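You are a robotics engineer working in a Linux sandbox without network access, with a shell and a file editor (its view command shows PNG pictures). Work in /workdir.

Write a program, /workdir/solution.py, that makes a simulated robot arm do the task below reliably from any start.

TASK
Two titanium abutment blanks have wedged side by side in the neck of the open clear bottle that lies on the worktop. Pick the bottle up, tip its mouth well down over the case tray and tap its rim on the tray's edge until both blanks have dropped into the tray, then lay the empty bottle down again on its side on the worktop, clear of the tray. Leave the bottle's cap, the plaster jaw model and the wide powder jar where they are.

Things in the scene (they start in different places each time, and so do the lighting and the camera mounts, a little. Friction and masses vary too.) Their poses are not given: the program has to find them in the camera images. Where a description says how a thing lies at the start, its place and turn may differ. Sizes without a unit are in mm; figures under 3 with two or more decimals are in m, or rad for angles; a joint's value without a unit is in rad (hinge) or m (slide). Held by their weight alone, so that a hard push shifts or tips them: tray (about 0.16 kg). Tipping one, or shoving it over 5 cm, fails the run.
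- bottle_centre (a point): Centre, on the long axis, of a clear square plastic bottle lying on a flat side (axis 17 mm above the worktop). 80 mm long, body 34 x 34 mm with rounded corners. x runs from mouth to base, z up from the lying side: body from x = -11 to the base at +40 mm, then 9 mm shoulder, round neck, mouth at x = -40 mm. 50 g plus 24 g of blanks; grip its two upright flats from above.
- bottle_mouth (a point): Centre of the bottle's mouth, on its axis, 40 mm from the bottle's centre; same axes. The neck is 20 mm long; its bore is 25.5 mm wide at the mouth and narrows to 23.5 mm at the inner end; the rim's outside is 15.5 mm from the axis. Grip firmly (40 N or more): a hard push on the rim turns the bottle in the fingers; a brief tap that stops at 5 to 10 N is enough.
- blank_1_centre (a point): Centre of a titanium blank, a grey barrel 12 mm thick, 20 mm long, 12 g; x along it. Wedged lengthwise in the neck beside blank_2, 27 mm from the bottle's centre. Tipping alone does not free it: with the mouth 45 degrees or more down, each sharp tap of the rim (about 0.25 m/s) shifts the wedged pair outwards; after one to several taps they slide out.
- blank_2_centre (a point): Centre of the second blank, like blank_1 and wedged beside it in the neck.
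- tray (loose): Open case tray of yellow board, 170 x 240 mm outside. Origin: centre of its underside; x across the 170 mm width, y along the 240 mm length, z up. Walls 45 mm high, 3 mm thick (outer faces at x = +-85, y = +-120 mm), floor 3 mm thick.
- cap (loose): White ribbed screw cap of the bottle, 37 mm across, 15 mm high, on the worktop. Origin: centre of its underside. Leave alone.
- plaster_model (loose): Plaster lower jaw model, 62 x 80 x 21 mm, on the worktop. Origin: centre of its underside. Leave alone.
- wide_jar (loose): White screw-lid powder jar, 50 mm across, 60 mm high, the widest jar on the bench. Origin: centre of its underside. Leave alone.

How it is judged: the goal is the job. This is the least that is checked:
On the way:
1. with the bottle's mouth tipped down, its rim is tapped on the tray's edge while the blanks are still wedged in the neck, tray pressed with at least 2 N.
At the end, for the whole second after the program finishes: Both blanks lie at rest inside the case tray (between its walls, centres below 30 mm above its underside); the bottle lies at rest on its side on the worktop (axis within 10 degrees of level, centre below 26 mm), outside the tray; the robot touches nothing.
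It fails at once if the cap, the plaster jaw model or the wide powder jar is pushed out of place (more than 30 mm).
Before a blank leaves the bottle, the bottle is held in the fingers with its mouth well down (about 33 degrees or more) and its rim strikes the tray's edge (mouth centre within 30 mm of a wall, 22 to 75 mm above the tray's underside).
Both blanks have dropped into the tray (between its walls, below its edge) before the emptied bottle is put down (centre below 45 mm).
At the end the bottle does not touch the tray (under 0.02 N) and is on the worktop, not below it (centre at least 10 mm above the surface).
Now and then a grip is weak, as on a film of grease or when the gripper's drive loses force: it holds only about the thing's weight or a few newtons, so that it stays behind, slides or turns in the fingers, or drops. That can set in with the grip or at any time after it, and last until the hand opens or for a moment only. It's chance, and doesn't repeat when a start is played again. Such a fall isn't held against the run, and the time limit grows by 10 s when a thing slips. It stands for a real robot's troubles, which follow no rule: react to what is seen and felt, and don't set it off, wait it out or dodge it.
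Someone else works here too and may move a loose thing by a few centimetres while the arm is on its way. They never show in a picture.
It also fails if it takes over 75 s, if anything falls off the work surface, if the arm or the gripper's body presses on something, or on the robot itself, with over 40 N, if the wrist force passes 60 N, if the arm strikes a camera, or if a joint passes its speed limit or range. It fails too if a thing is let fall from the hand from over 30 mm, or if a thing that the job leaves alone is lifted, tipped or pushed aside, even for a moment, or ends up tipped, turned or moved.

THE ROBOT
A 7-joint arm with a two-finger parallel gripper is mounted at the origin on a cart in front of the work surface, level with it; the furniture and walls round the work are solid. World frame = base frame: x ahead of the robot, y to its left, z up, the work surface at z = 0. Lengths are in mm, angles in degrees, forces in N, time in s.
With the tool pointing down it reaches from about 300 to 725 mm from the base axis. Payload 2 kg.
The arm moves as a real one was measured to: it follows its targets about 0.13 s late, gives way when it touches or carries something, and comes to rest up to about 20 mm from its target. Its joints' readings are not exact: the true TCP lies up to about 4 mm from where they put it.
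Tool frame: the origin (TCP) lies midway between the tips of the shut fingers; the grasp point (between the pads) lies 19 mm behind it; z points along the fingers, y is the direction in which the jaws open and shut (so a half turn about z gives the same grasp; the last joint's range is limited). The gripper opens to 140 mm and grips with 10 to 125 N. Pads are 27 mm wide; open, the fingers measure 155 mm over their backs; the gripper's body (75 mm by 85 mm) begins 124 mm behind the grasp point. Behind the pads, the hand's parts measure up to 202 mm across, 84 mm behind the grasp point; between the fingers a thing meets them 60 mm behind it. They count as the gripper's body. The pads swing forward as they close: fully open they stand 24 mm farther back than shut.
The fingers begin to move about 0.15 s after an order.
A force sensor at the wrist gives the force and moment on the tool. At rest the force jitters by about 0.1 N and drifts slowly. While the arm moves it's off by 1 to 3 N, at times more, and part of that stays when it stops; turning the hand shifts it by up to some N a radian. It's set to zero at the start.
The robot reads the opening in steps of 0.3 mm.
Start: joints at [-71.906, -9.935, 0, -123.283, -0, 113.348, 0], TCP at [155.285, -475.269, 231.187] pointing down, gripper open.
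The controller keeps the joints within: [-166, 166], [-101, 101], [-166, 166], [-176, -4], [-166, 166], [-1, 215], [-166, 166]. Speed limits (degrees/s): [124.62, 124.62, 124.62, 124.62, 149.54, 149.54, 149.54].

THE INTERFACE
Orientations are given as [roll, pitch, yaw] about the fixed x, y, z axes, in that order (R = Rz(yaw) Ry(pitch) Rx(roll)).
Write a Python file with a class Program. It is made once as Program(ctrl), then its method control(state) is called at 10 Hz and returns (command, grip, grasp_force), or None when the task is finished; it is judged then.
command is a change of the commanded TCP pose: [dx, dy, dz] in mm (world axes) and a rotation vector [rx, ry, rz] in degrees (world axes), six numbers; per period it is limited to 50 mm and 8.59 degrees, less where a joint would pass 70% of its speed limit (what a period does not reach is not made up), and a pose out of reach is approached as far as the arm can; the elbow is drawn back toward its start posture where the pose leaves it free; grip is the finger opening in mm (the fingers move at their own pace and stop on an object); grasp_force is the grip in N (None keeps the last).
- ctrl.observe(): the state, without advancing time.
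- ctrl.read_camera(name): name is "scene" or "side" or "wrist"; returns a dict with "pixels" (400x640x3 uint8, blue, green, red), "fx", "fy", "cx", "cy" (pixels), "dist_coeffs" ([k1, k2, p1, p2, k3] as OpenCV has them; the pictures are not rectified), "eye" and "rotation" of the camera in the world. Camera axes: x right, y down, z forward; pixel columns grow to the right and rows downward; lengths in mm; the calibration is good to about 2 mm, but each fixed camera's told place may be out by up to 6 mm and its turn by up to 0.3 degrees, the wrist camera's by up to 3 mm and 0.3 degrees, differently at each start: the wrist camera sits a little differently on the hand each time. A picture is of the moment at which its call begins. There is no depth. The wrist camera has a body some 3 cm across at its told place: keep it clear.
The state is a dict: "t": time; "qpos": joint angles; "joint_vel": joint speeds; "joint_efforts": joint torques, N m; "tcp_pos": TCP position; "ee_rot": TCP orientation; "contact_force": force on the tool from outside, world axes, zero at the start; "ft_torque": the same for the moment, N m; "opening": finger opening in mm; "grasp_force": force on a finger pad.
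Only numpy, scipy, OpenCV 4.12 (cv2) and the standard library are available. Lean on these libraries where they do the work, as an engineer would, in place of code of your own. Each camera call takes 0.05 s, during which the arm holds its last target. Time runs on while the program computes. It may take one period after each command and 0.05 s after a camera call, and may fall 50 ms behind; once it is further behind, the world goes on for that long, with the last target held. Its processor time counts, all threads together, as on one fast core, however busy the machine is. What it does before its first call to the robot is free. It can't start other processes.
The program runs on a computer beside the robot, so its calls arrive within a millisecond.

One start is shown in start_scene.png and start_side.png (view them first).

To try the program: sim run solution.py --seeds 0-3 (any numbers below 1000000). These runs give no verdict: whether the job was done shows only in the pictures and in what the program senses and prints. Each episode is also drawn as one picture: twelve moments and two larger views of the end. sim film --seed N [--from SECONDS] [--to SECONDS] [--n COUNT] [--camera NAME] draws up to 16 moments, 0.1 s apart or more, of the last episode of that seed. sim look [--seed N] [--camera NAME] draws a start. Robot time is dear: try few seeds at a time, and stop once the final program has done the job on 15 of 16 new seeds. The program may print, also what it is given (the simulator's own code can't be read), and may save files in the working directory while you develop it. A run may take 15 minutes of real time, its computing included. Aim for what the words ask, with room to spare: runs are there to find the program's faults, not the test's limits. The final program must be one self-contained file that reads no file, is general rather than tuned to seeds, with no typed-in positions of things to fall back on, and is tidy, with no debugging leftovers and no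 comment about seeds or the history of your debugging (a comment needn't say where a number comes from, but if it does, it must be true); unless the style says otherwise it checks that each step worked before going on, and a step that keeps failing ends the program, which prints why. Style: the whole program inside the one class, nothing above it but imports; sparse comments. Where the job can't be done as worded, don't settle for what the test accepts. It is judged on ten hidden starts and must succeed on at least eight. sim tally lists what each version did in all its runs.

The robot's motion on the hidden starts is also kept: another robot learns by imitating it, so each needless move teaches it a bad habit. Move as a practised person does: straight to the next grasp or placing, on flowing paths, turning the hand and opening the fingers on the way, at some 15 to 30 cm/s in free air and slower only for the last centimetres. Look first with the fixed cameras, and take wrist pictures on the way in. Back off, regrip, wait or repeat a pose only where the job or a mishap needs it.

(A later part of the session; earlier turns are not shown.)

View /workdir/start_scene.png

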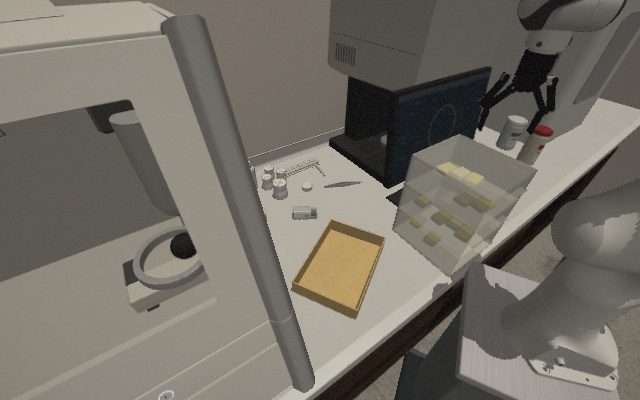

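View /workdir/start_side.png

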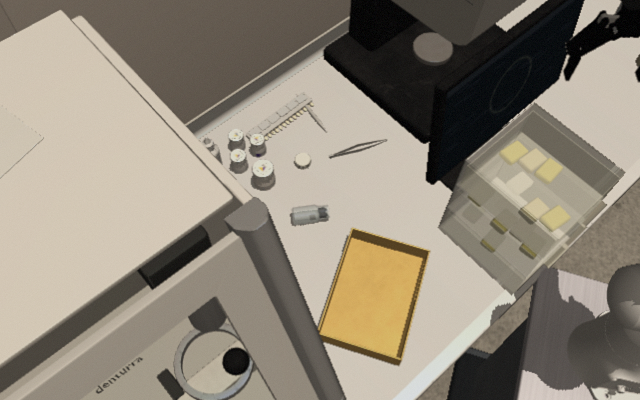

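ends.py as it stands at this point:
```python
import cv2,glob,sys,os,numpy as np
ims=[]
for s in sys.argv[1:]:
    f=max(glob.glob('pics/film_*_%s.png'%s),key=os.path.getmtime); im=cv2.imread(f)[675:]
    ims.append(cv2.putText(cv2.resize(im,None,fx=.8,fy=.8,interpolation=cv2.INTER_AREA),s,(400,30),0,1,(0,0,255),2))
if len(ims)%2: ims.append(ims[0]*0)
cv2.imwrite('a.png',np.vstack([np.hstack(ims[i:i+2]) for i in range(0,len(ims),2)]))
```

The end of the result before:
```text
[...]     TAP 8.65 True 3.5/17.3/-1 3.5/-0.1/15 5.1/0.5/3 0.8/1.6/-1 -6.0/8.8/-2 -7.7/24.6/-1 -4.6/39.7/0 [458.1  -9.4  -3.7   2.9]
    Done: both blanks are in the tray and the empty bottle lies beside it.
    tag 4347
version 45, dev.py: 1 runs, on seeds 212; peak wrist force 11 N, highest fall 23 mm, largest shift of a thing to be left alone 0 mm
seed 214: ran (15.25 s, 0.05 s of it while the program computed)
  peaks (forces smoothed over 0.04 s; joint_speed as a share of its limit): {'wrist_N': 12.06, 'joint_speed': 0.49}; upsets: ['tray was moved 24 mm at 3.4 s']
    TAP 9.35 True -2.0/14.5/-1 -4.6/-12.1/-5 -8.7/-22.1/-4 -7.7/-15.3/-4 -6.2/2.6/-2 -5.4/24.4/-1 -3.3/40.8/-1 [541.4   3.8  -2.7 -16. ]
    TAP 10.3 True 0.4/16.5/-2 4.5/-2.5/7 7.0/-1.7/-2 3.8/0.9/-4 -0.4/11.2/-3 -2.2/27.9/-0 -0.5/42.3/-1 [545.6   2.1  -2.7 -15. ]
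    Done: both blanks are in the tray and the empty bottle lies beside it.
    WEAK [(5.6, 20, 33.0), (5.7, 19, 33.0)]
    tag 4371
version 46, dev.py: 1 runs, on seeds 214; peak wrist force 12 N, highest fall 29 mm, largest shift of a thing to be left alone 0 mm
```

```bash
cd /workdir && sim run solution.py --seeds 300-307 | grep -v -E 'drawn|printed'; sim tally | grep stands; python3 ends.py $(seq 300 307)
```

View /workdir/a.png

```text
seed 300: ran (14.47 s, 0.07 s of it while the program computed)
  peaks (forces smoothed over 0.04 s; joint_speed as a share of its limit): {'wrist_N': 12.68, 'joint_speed': 0.62}; upsets: ['tray was moved 15 mm at 3.1 s']
    Done: both blanks are in the tray and the empty bottle lies beside it.
seed 301: ran (13.36 s, 0.06 s of it while the program computed)
  peaks (forces smoothed over 0.04 s; joint_speed as a share of its limit): {'wrist_N': 11.07, 'joint_speed': 0.62}; upsets: ['tray was moved 23 mm at 2.9 s']
    Done: both blanks are in the tray and the empty bottle lies beside it.
seed 302: ran (14.67 s, 0.07 s of it while the program computed)
  peaks (forces smoothed over 0.04 s; joint_speed as a share of its limit): {'wrist_N': 9.3, 'joint_speed': 0.66}; upsets: ['tray was moved 35 mm at 6.2 s']
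    Done: both blanks are in the tray and the empty bottle lies beside it.
seed 303: ran (14.95 s, 0.15 s of it while the program computed)
  peaks (forces smoothed over 0.04 s; joint_speed as a share of its limit): {'wrist_N': 12.72, 'joint_speed': 0.66}
    Done: both blanks are in the tray and the empty bottle lies beside it.
seed 304: ran (14.05 s, 0.1 s of it while the program computed)
  peaks (forces smoothed over 0.04 s; joint_speed as a share of its limit): {'wrist_N': 10.92, 'joint_speed': 0.66}
    Done: both blanks are in the tray and the empty bottle lies beside it.
seed 305: ran (13.57 s, 0.07 s of it while the program computed)
  peaks (forces smoothed over 0.04 s; joint_speed as a share of its limit): {'wrist_N': 12.06, 'joint_speed': 0.64}; upsets: ['tray was moved 32 mm at 2.8 s']
    Done: both blanks are in the tray and the empty bottle lies beside it.
seed 306: ran (13.55 s, 0.05 s of it while the program computed)
  peaks (forces smoothed over 0.04 s; joint_speed as a share of its limit): {'wrist_N': 12.65, 'joint_speed': 0.64}; upsets: ['tray was moved 31 mm at 2.7 s']
    Done: both blanks are in the tray and the empty bottle lies beside it.
seed 307: ran (14.27 s, 0.07 s of it while the program computed)
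  peaks (forces smoothed over 0.04 s; joint_speed as a share of its limit): {'wrist_N': 11.58, 'joint_speed': 0.65}
    Done: both blanks are in the tray and the empty bottle lies beside it.
8 run
version 47, solution.py as it stands: 8 runs, on seeds 300-307; peak wrist force 13 N, highest fall 35 mm, largest shift of a thing to be left alone 0 mm
```

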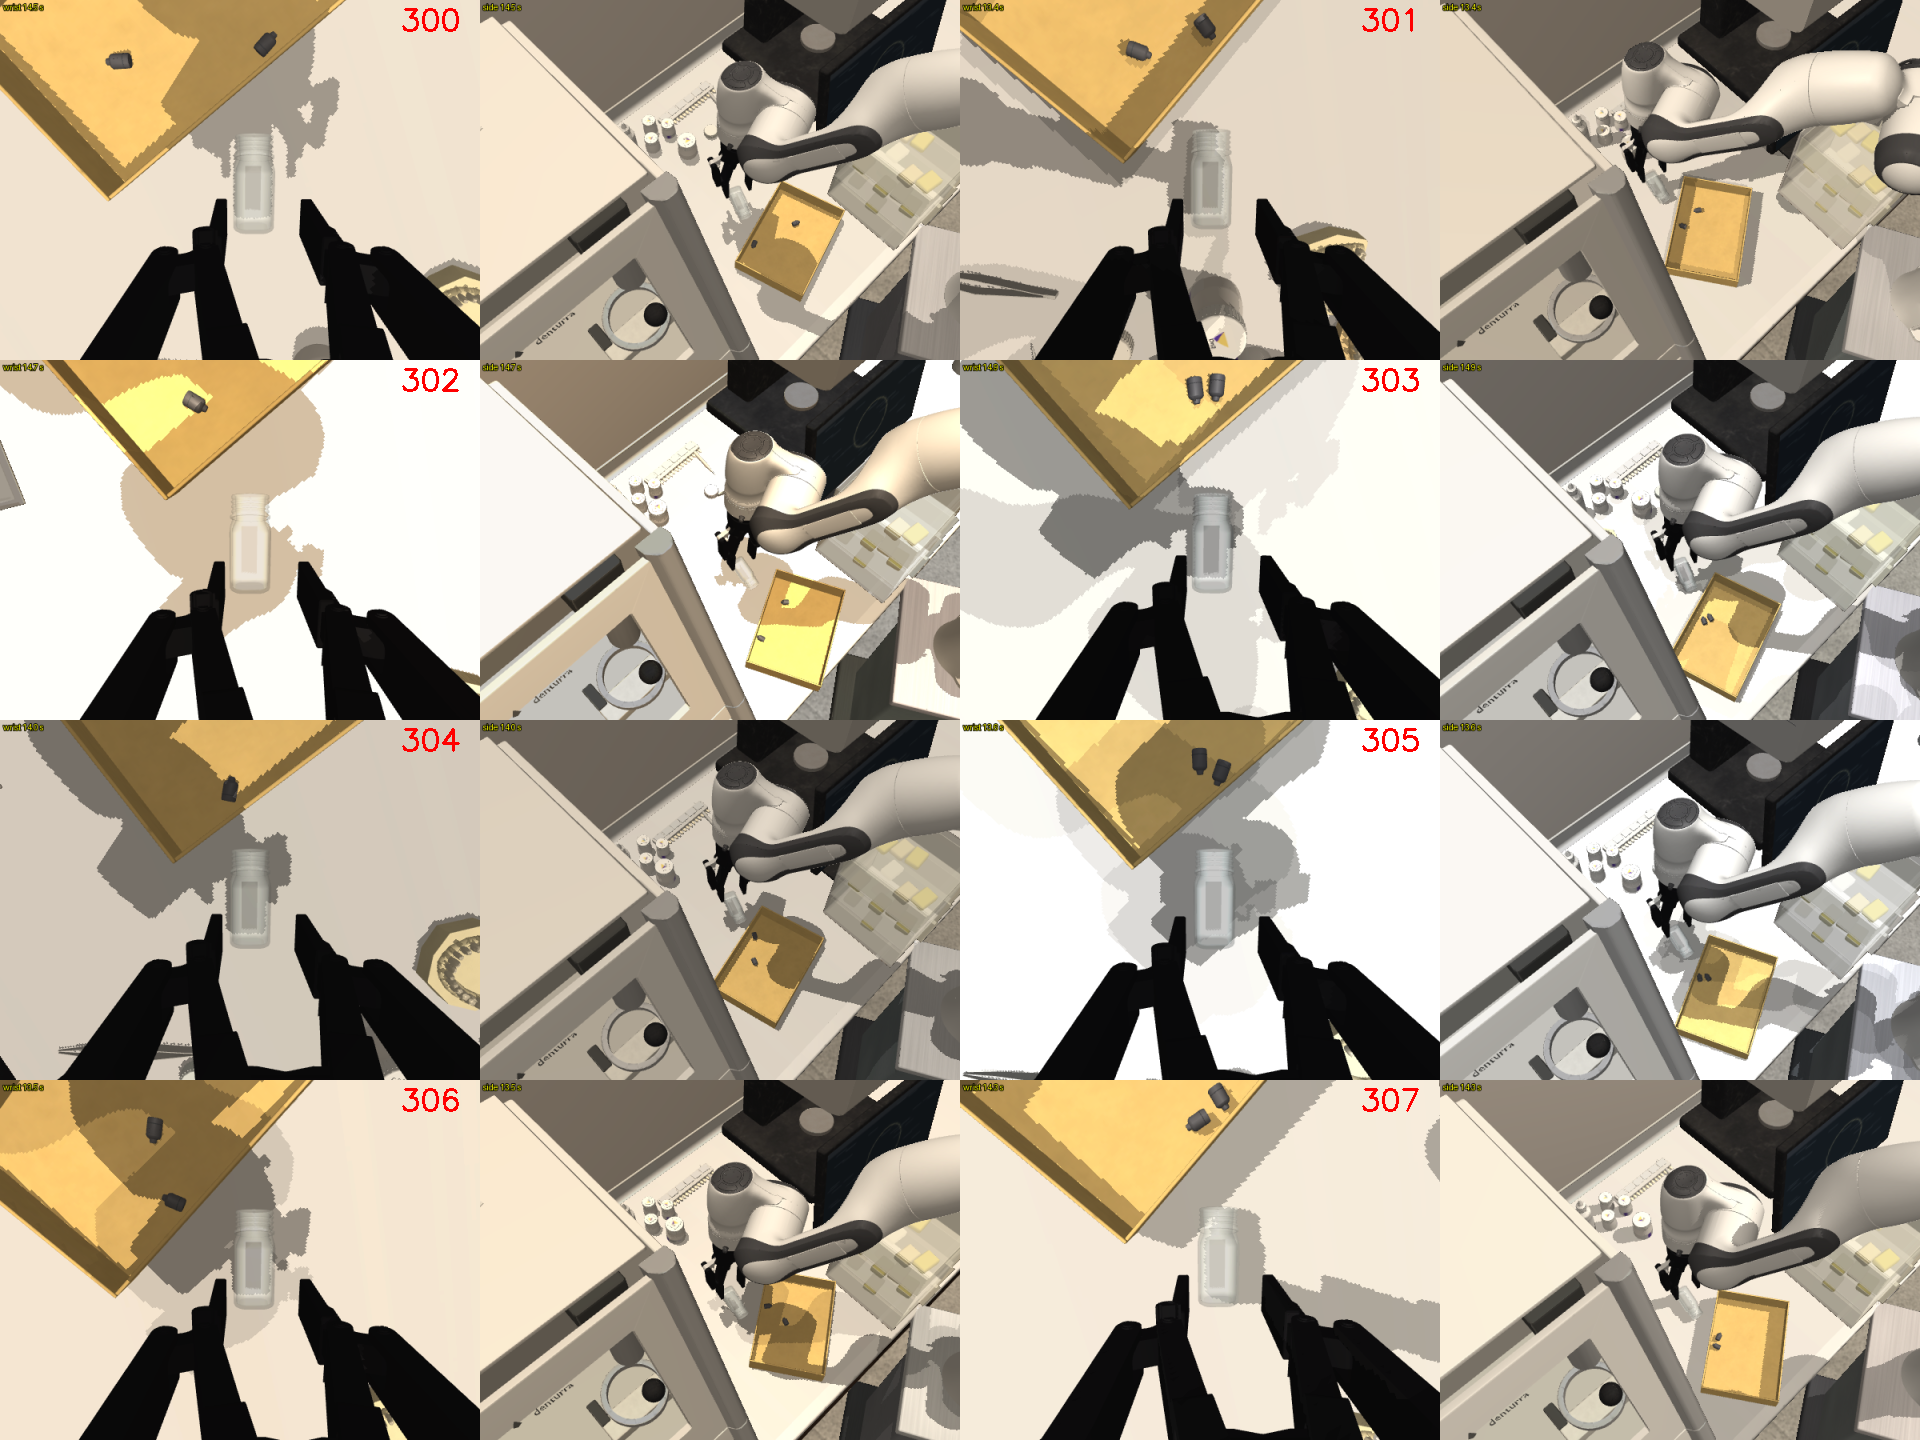

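```bash
cd /workdir && sim run solution.py --seeds 308-315 | grep -v -E 'drawn|printed'; sim tally | tail -8; python3 ends.py $(seq 308 315); sed -n 1,60p solution.py; grep -n -i -E "dbg|seed|open\(" solution.py
```

View /workdir/a.png

```text
seed 308: ran (13.78 s, 0.08 s of it while the program computed)
  peaks (forces smoothed over 0.04 s; joint_speed as a share of its limit): {'wrist_N': 11.62, 'joint_speed': 0.58}; upsets: ['tray was moved 21 mm at 2.9 s']
    Done: both blanks are in the tray and the empty bottle lies beside it.
seed 309: ran (13.37 s, 0.07 s of it while the program computed)
  peaks (forces smoothed over 0.04 s; joint_speed as a share of its limit): {'wrist_N': 12.15, 'joint_speed': 0.61}
    Done: both blanks are in the tray and the empty bottle lies beside it.
seed 310: ran (13.77 s, 0.07 s of it while the program computed)
  peaks (forces smoothed over 0.04 s; joint_speed as a share of its limit): {'wrist_N': 12.5, 'joint_speed': 0.66}
    Done: both blanks are in the tray and the empty bottle lies beside it.
seed 311: ran (13.87 s, 0.07 s of it while the program computed)
  peaks (forces smoothed over 0.04 s; joint_speed as a share of its limit): {'wrist_N': 11.68, 'joint_speed': 0.66}
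    Done: both blanks are in the tray and the empty bottle lies beside it.
seed 312: ran (14.25 s, 0.05 s of it while the program computed)
  peaks (forces smoothed over 0.04 s; joint_speed as a share of its limit): {'wrist_N': 11.27, 'joint_speed': 0.66}; upsets: ['tray was moved 31 mm at 5.9 s']
    Done: both blanks are in the tray and the empty bottle lies beside it.
seed 313: ran (13.76 s, 0.06 s of it while the program computed)
  peaks (forces smoothed over 0.04 s; joint_speed as a share of its limit): {'wrist_N': 11.59, 'joint_speed': 0.66}; upsets: ['tray was moved 16 mm at 2.8 s']
    Done: both blanks are in the tray and the empty bottle lies beside it.
seed 314: ran (14.38 s, 0.08 s of it while the program computed)
  peaks (forces smoothed over 0.04 s; joint_speed as a share of its limit): {'wrist_N': 10.37, 'joint_speed': 0.53}; upsets: ['tray was moved 18 mm at 6.1 s']
    Done: both blanks are in the tray and the empty bottle lies beside it.
seed 315: ran (18.77 s, 0.17 s of it while the program computed)
  peaks (forces smoothed over 0.04 s; joint_speed as a share of its limit): {'wrist_N': 12.49, 'joint_speed': 0.65}
    Done: both blanks are in the tray and the empty bottle lies beside it.
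8 run
version 40, dev.py: 1 runs, on seeds 103; peak wrist force 11 N, highest fall 26 mm, largest shift of a thing to be left alone 0 mm
version 41, dev.py: 1 runs, on seeds 107; peak wrist force 12 N, highest fall 28 mm, largest shift of a thing to be left alone 0 mm
version 42, dev.py: 1 runs, on seeds 26; peak wrist force 13 N, highest fall 31 mm, largest shift of a thing to be left alone 0 mm
version 43, solution.py: 16 runs, on seeds 200-215; peak wrist force 13 N, highest fall 66 mm, largest shift of a thing to be left alone 0 mm
version 44, dev.py: 1 runs, on seeds 212; peak wrist force 12 N, highest fall 18 mm, largest shift of a thing to be left alone 0 mm
version 45, dev.py: 1 runs, on seeds 212; peak wrist force 11 N, highest fall 23 mm, largest shift of a thing to be left alone 0 mm
version 46, dev.py: 1 runs, on seeds 214; peak wrist force 12 N, highest fall 29 mm, largest shift of a thing to be left alone 0 mm
version 47, solution.py as it stands: 16 runs, on seeds 300-315; peak wrist force 13 N, highest fall 35 mm, largest shift of a thing to be left alone 0 mm
import cv2
import numpy as np
from scipy import fft
from scipy.optimize import least_squares
from scipy.spatial.transform import Rotation


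class Program:
    """Taps two wedged blanks out of a bottle into a tray.

    Hand poses are [x, y, z, yaw, tilt]; a positive tilt turns the held bottle's mouth down.
    The tray's pose is [x, y, z, yaw]; other frames are 4x4 matrices.
    """

    class Lost(Exception):
        pass

    class Failed(Exception):
        pass

    # Modified Denavit-Hartenberg a, d and twist of each joint, the last one up to the TCP.
    LINKS = ((0, 333, 0), (0, 0, -90), (0, 316, 90), (82.5, 0, 90), (-82.5, 384, -90), (0, 0, 90), (88, 350.9, 90))
    JOINT_STEP = 0.065 * np.repeat([124.62, 149.54], [4, 3])
    # Over the clear drawer box, in front of the monitor, to the free part of the worktop.
    ROUTE = np.array([[190, -385, 330, -60, 0], [310, -160, 330, -35, 0], [420, -35, 320, -20, 0]], float)
    WORKTOP = np.array([600.0, -50.0]), 216
    ALL_YAWS = np.arange(0, 360, 10.0)
    # Offset of a wedged blank from the bottle's axis; a fall can roll the pair onto its side.
    SIDE_BY_SIDE, STACKED = (0, 6.0, 0), (0, 0, 6.0)
    GRIP_FORCE = 52
    GRIP_X = 5.0
    TIP_HEIGHT = 7.0
    TILT = 55.0
    HOVER = 42.0
    # One tap, per period: outward and downward offsets of the target. The arm lags and sags inwards, so this
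    # strikes straight down, stays low while the blanks slide out and rises over the inside of the tray.
    STROKE = np.array([[5.5, 11.5, 10, -8, -16, -21, -24, -16, -5], [34, 68, 77, 56, 45, 20, 8, 8, 8]]).T
    # The target's lead over the tipped hand. Fixed, since joint friction makes a learnt one depend on the way in.
    TAP_BIAS = np.array([0, 0, 14, 0, -1.8, 0])
    # Height at which the worktop usually appears to the tipped hand; steadier than a height judged from above.
    TIPPED_LEVEL = -3.0

    def __init__(self, ctrl):
        self.ctrl = ctrl
        self.job = self.run()
        self.grip = 140.0
        self.holding = False
        self.tray = self.bottle = self.origin = None
        self.pair = self.SIDE_BY_SIDE
        self.table = 0.0
        self.bias = np.zeros(6)
        self.clock = self.looked = 0.0
        self.held_back, self.throttled = 1.0, -1.0
        self.weak_periods = self.taps = 0
        self.elbow_closing = False

    def control(self, state):
        self.state = state
        self.weak_periods = self.weak_periods + 1 if state["grasp_force"] < self.GRIP_FORCE / 2 else 0
        if abs(state["joint_vel"][3]) > 1.5:
```

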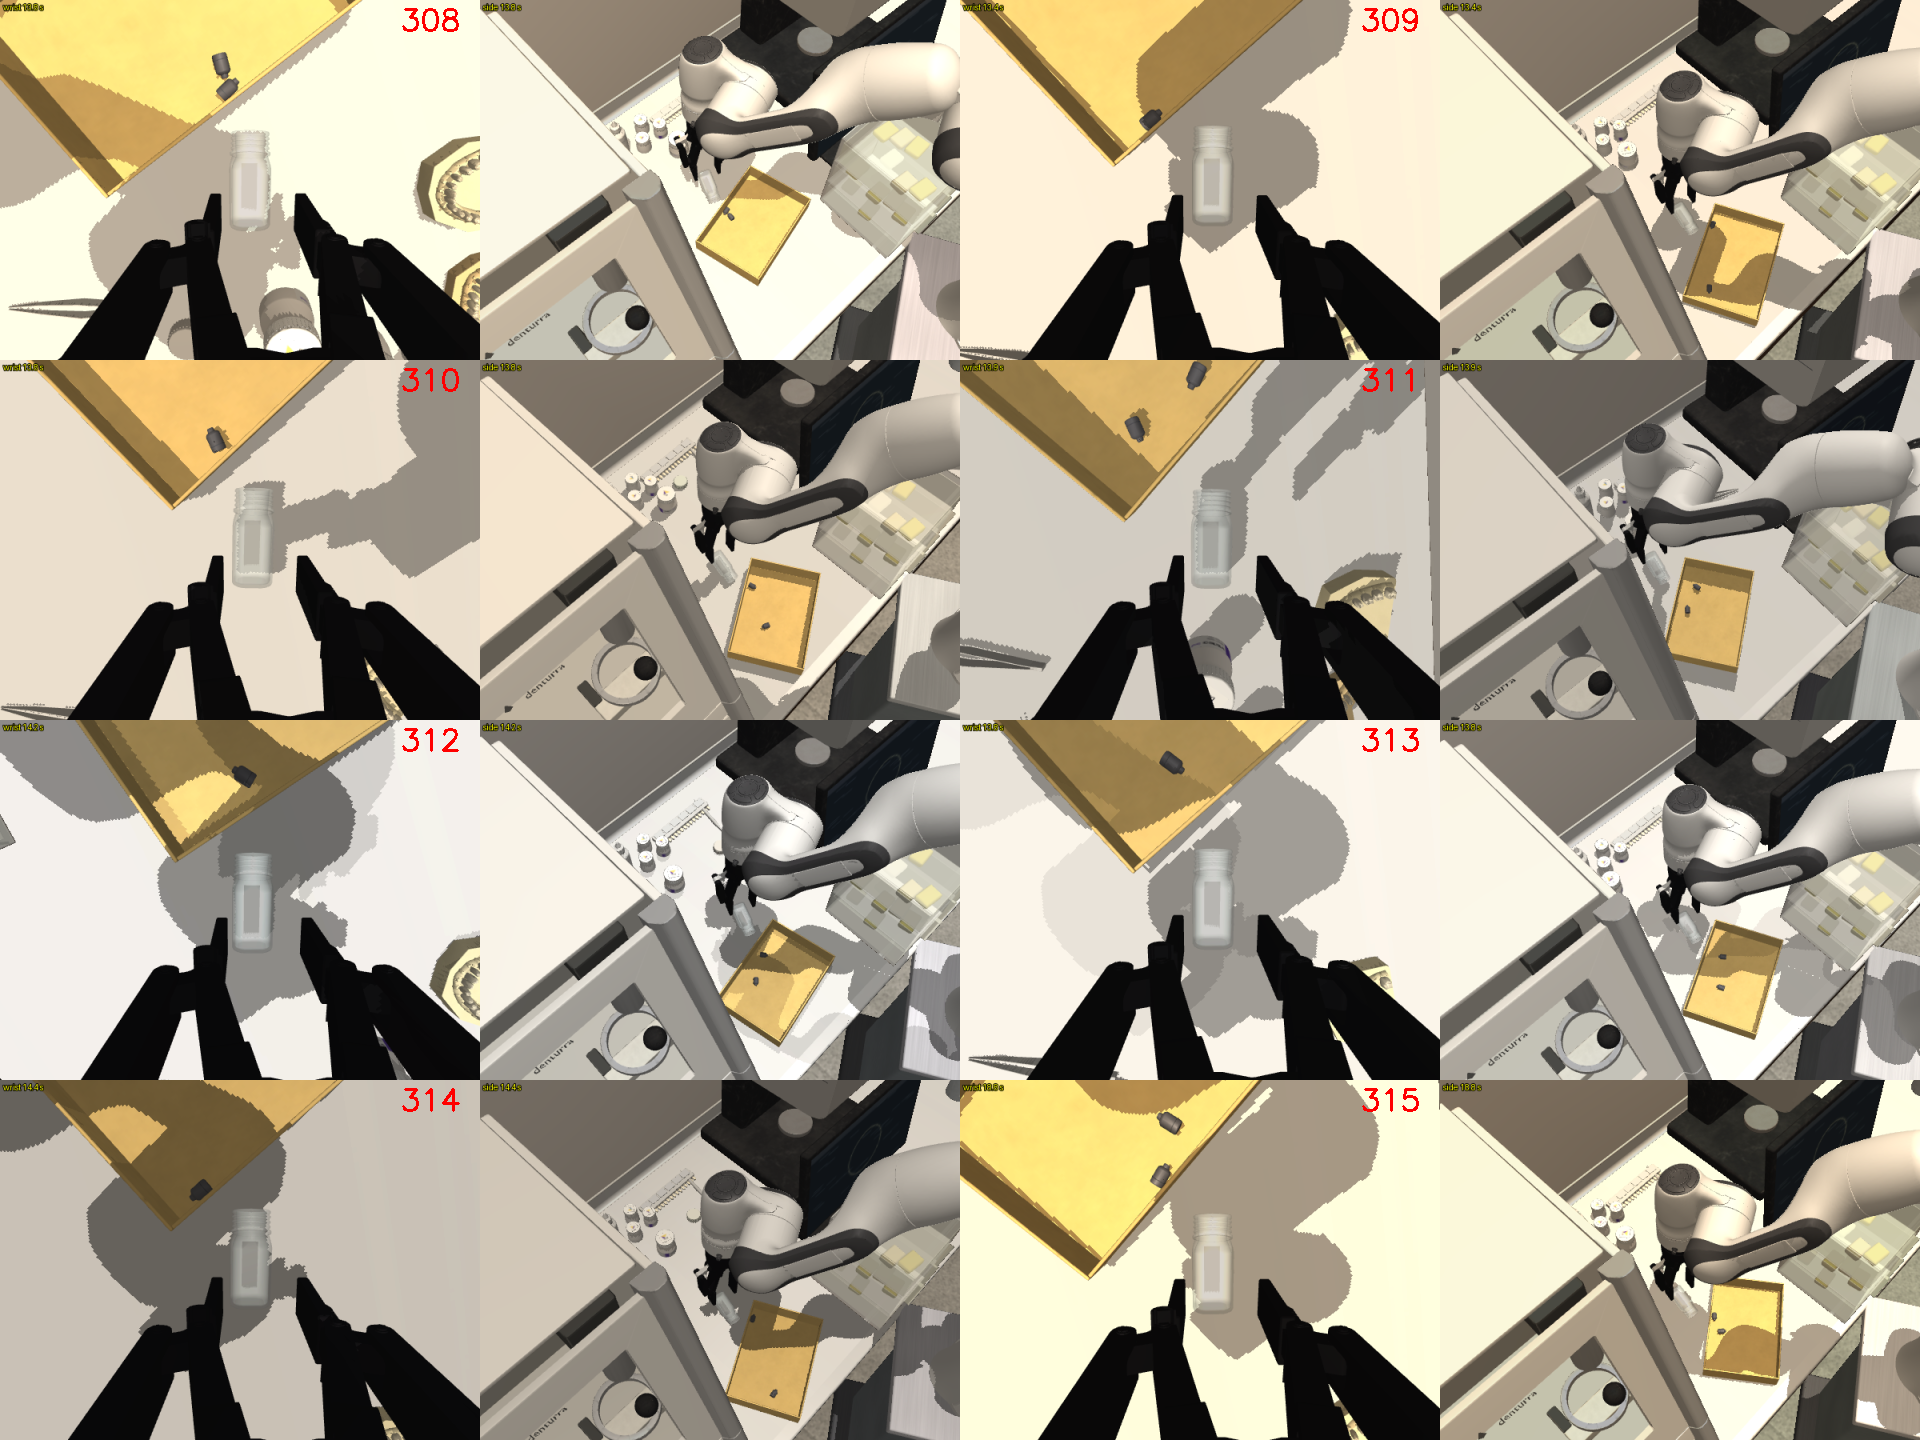

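```bash
cd /workdir && P=$(sim film --seed 315 --from 4.4 --to 14.9 --n 16 --camera wrist | sed 's/.*: //'); cp $P a.png
```

View /workdir/a.png

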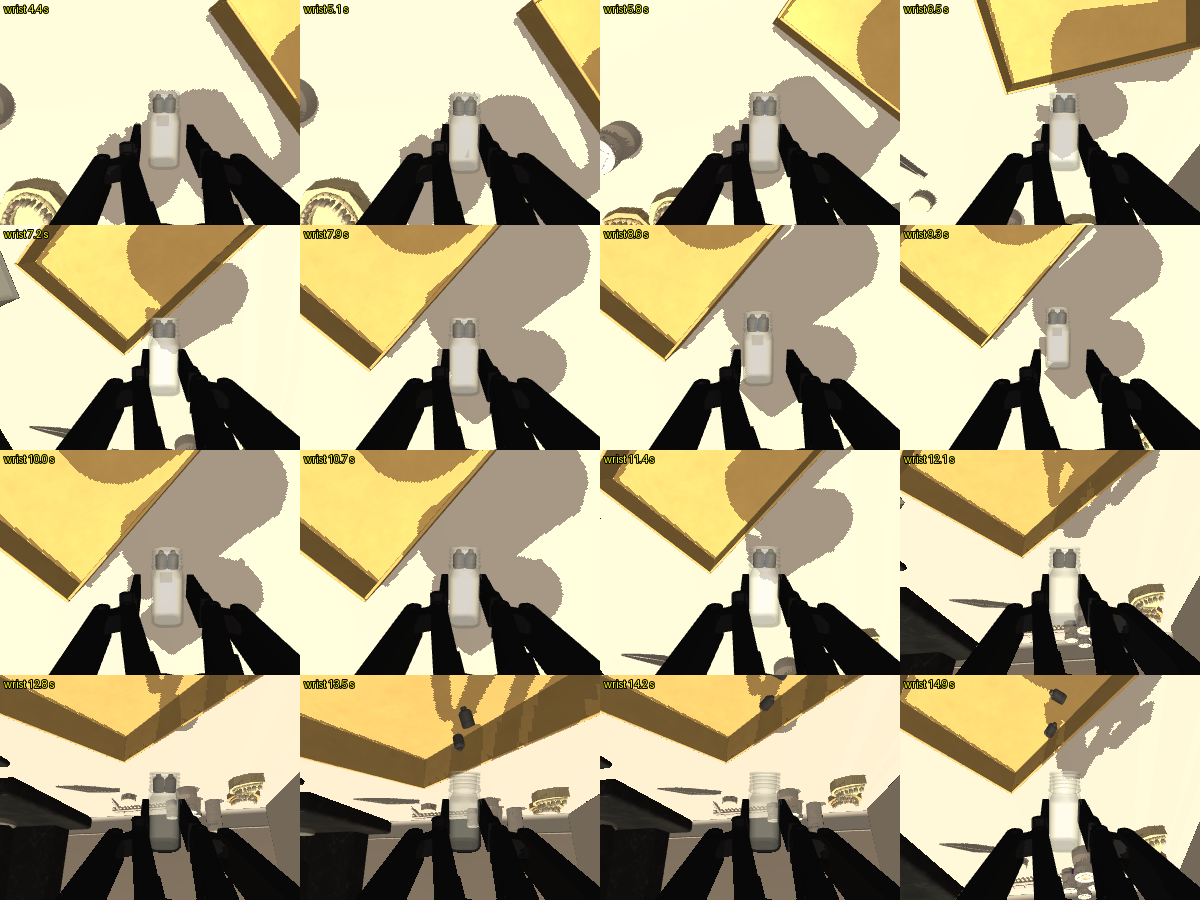

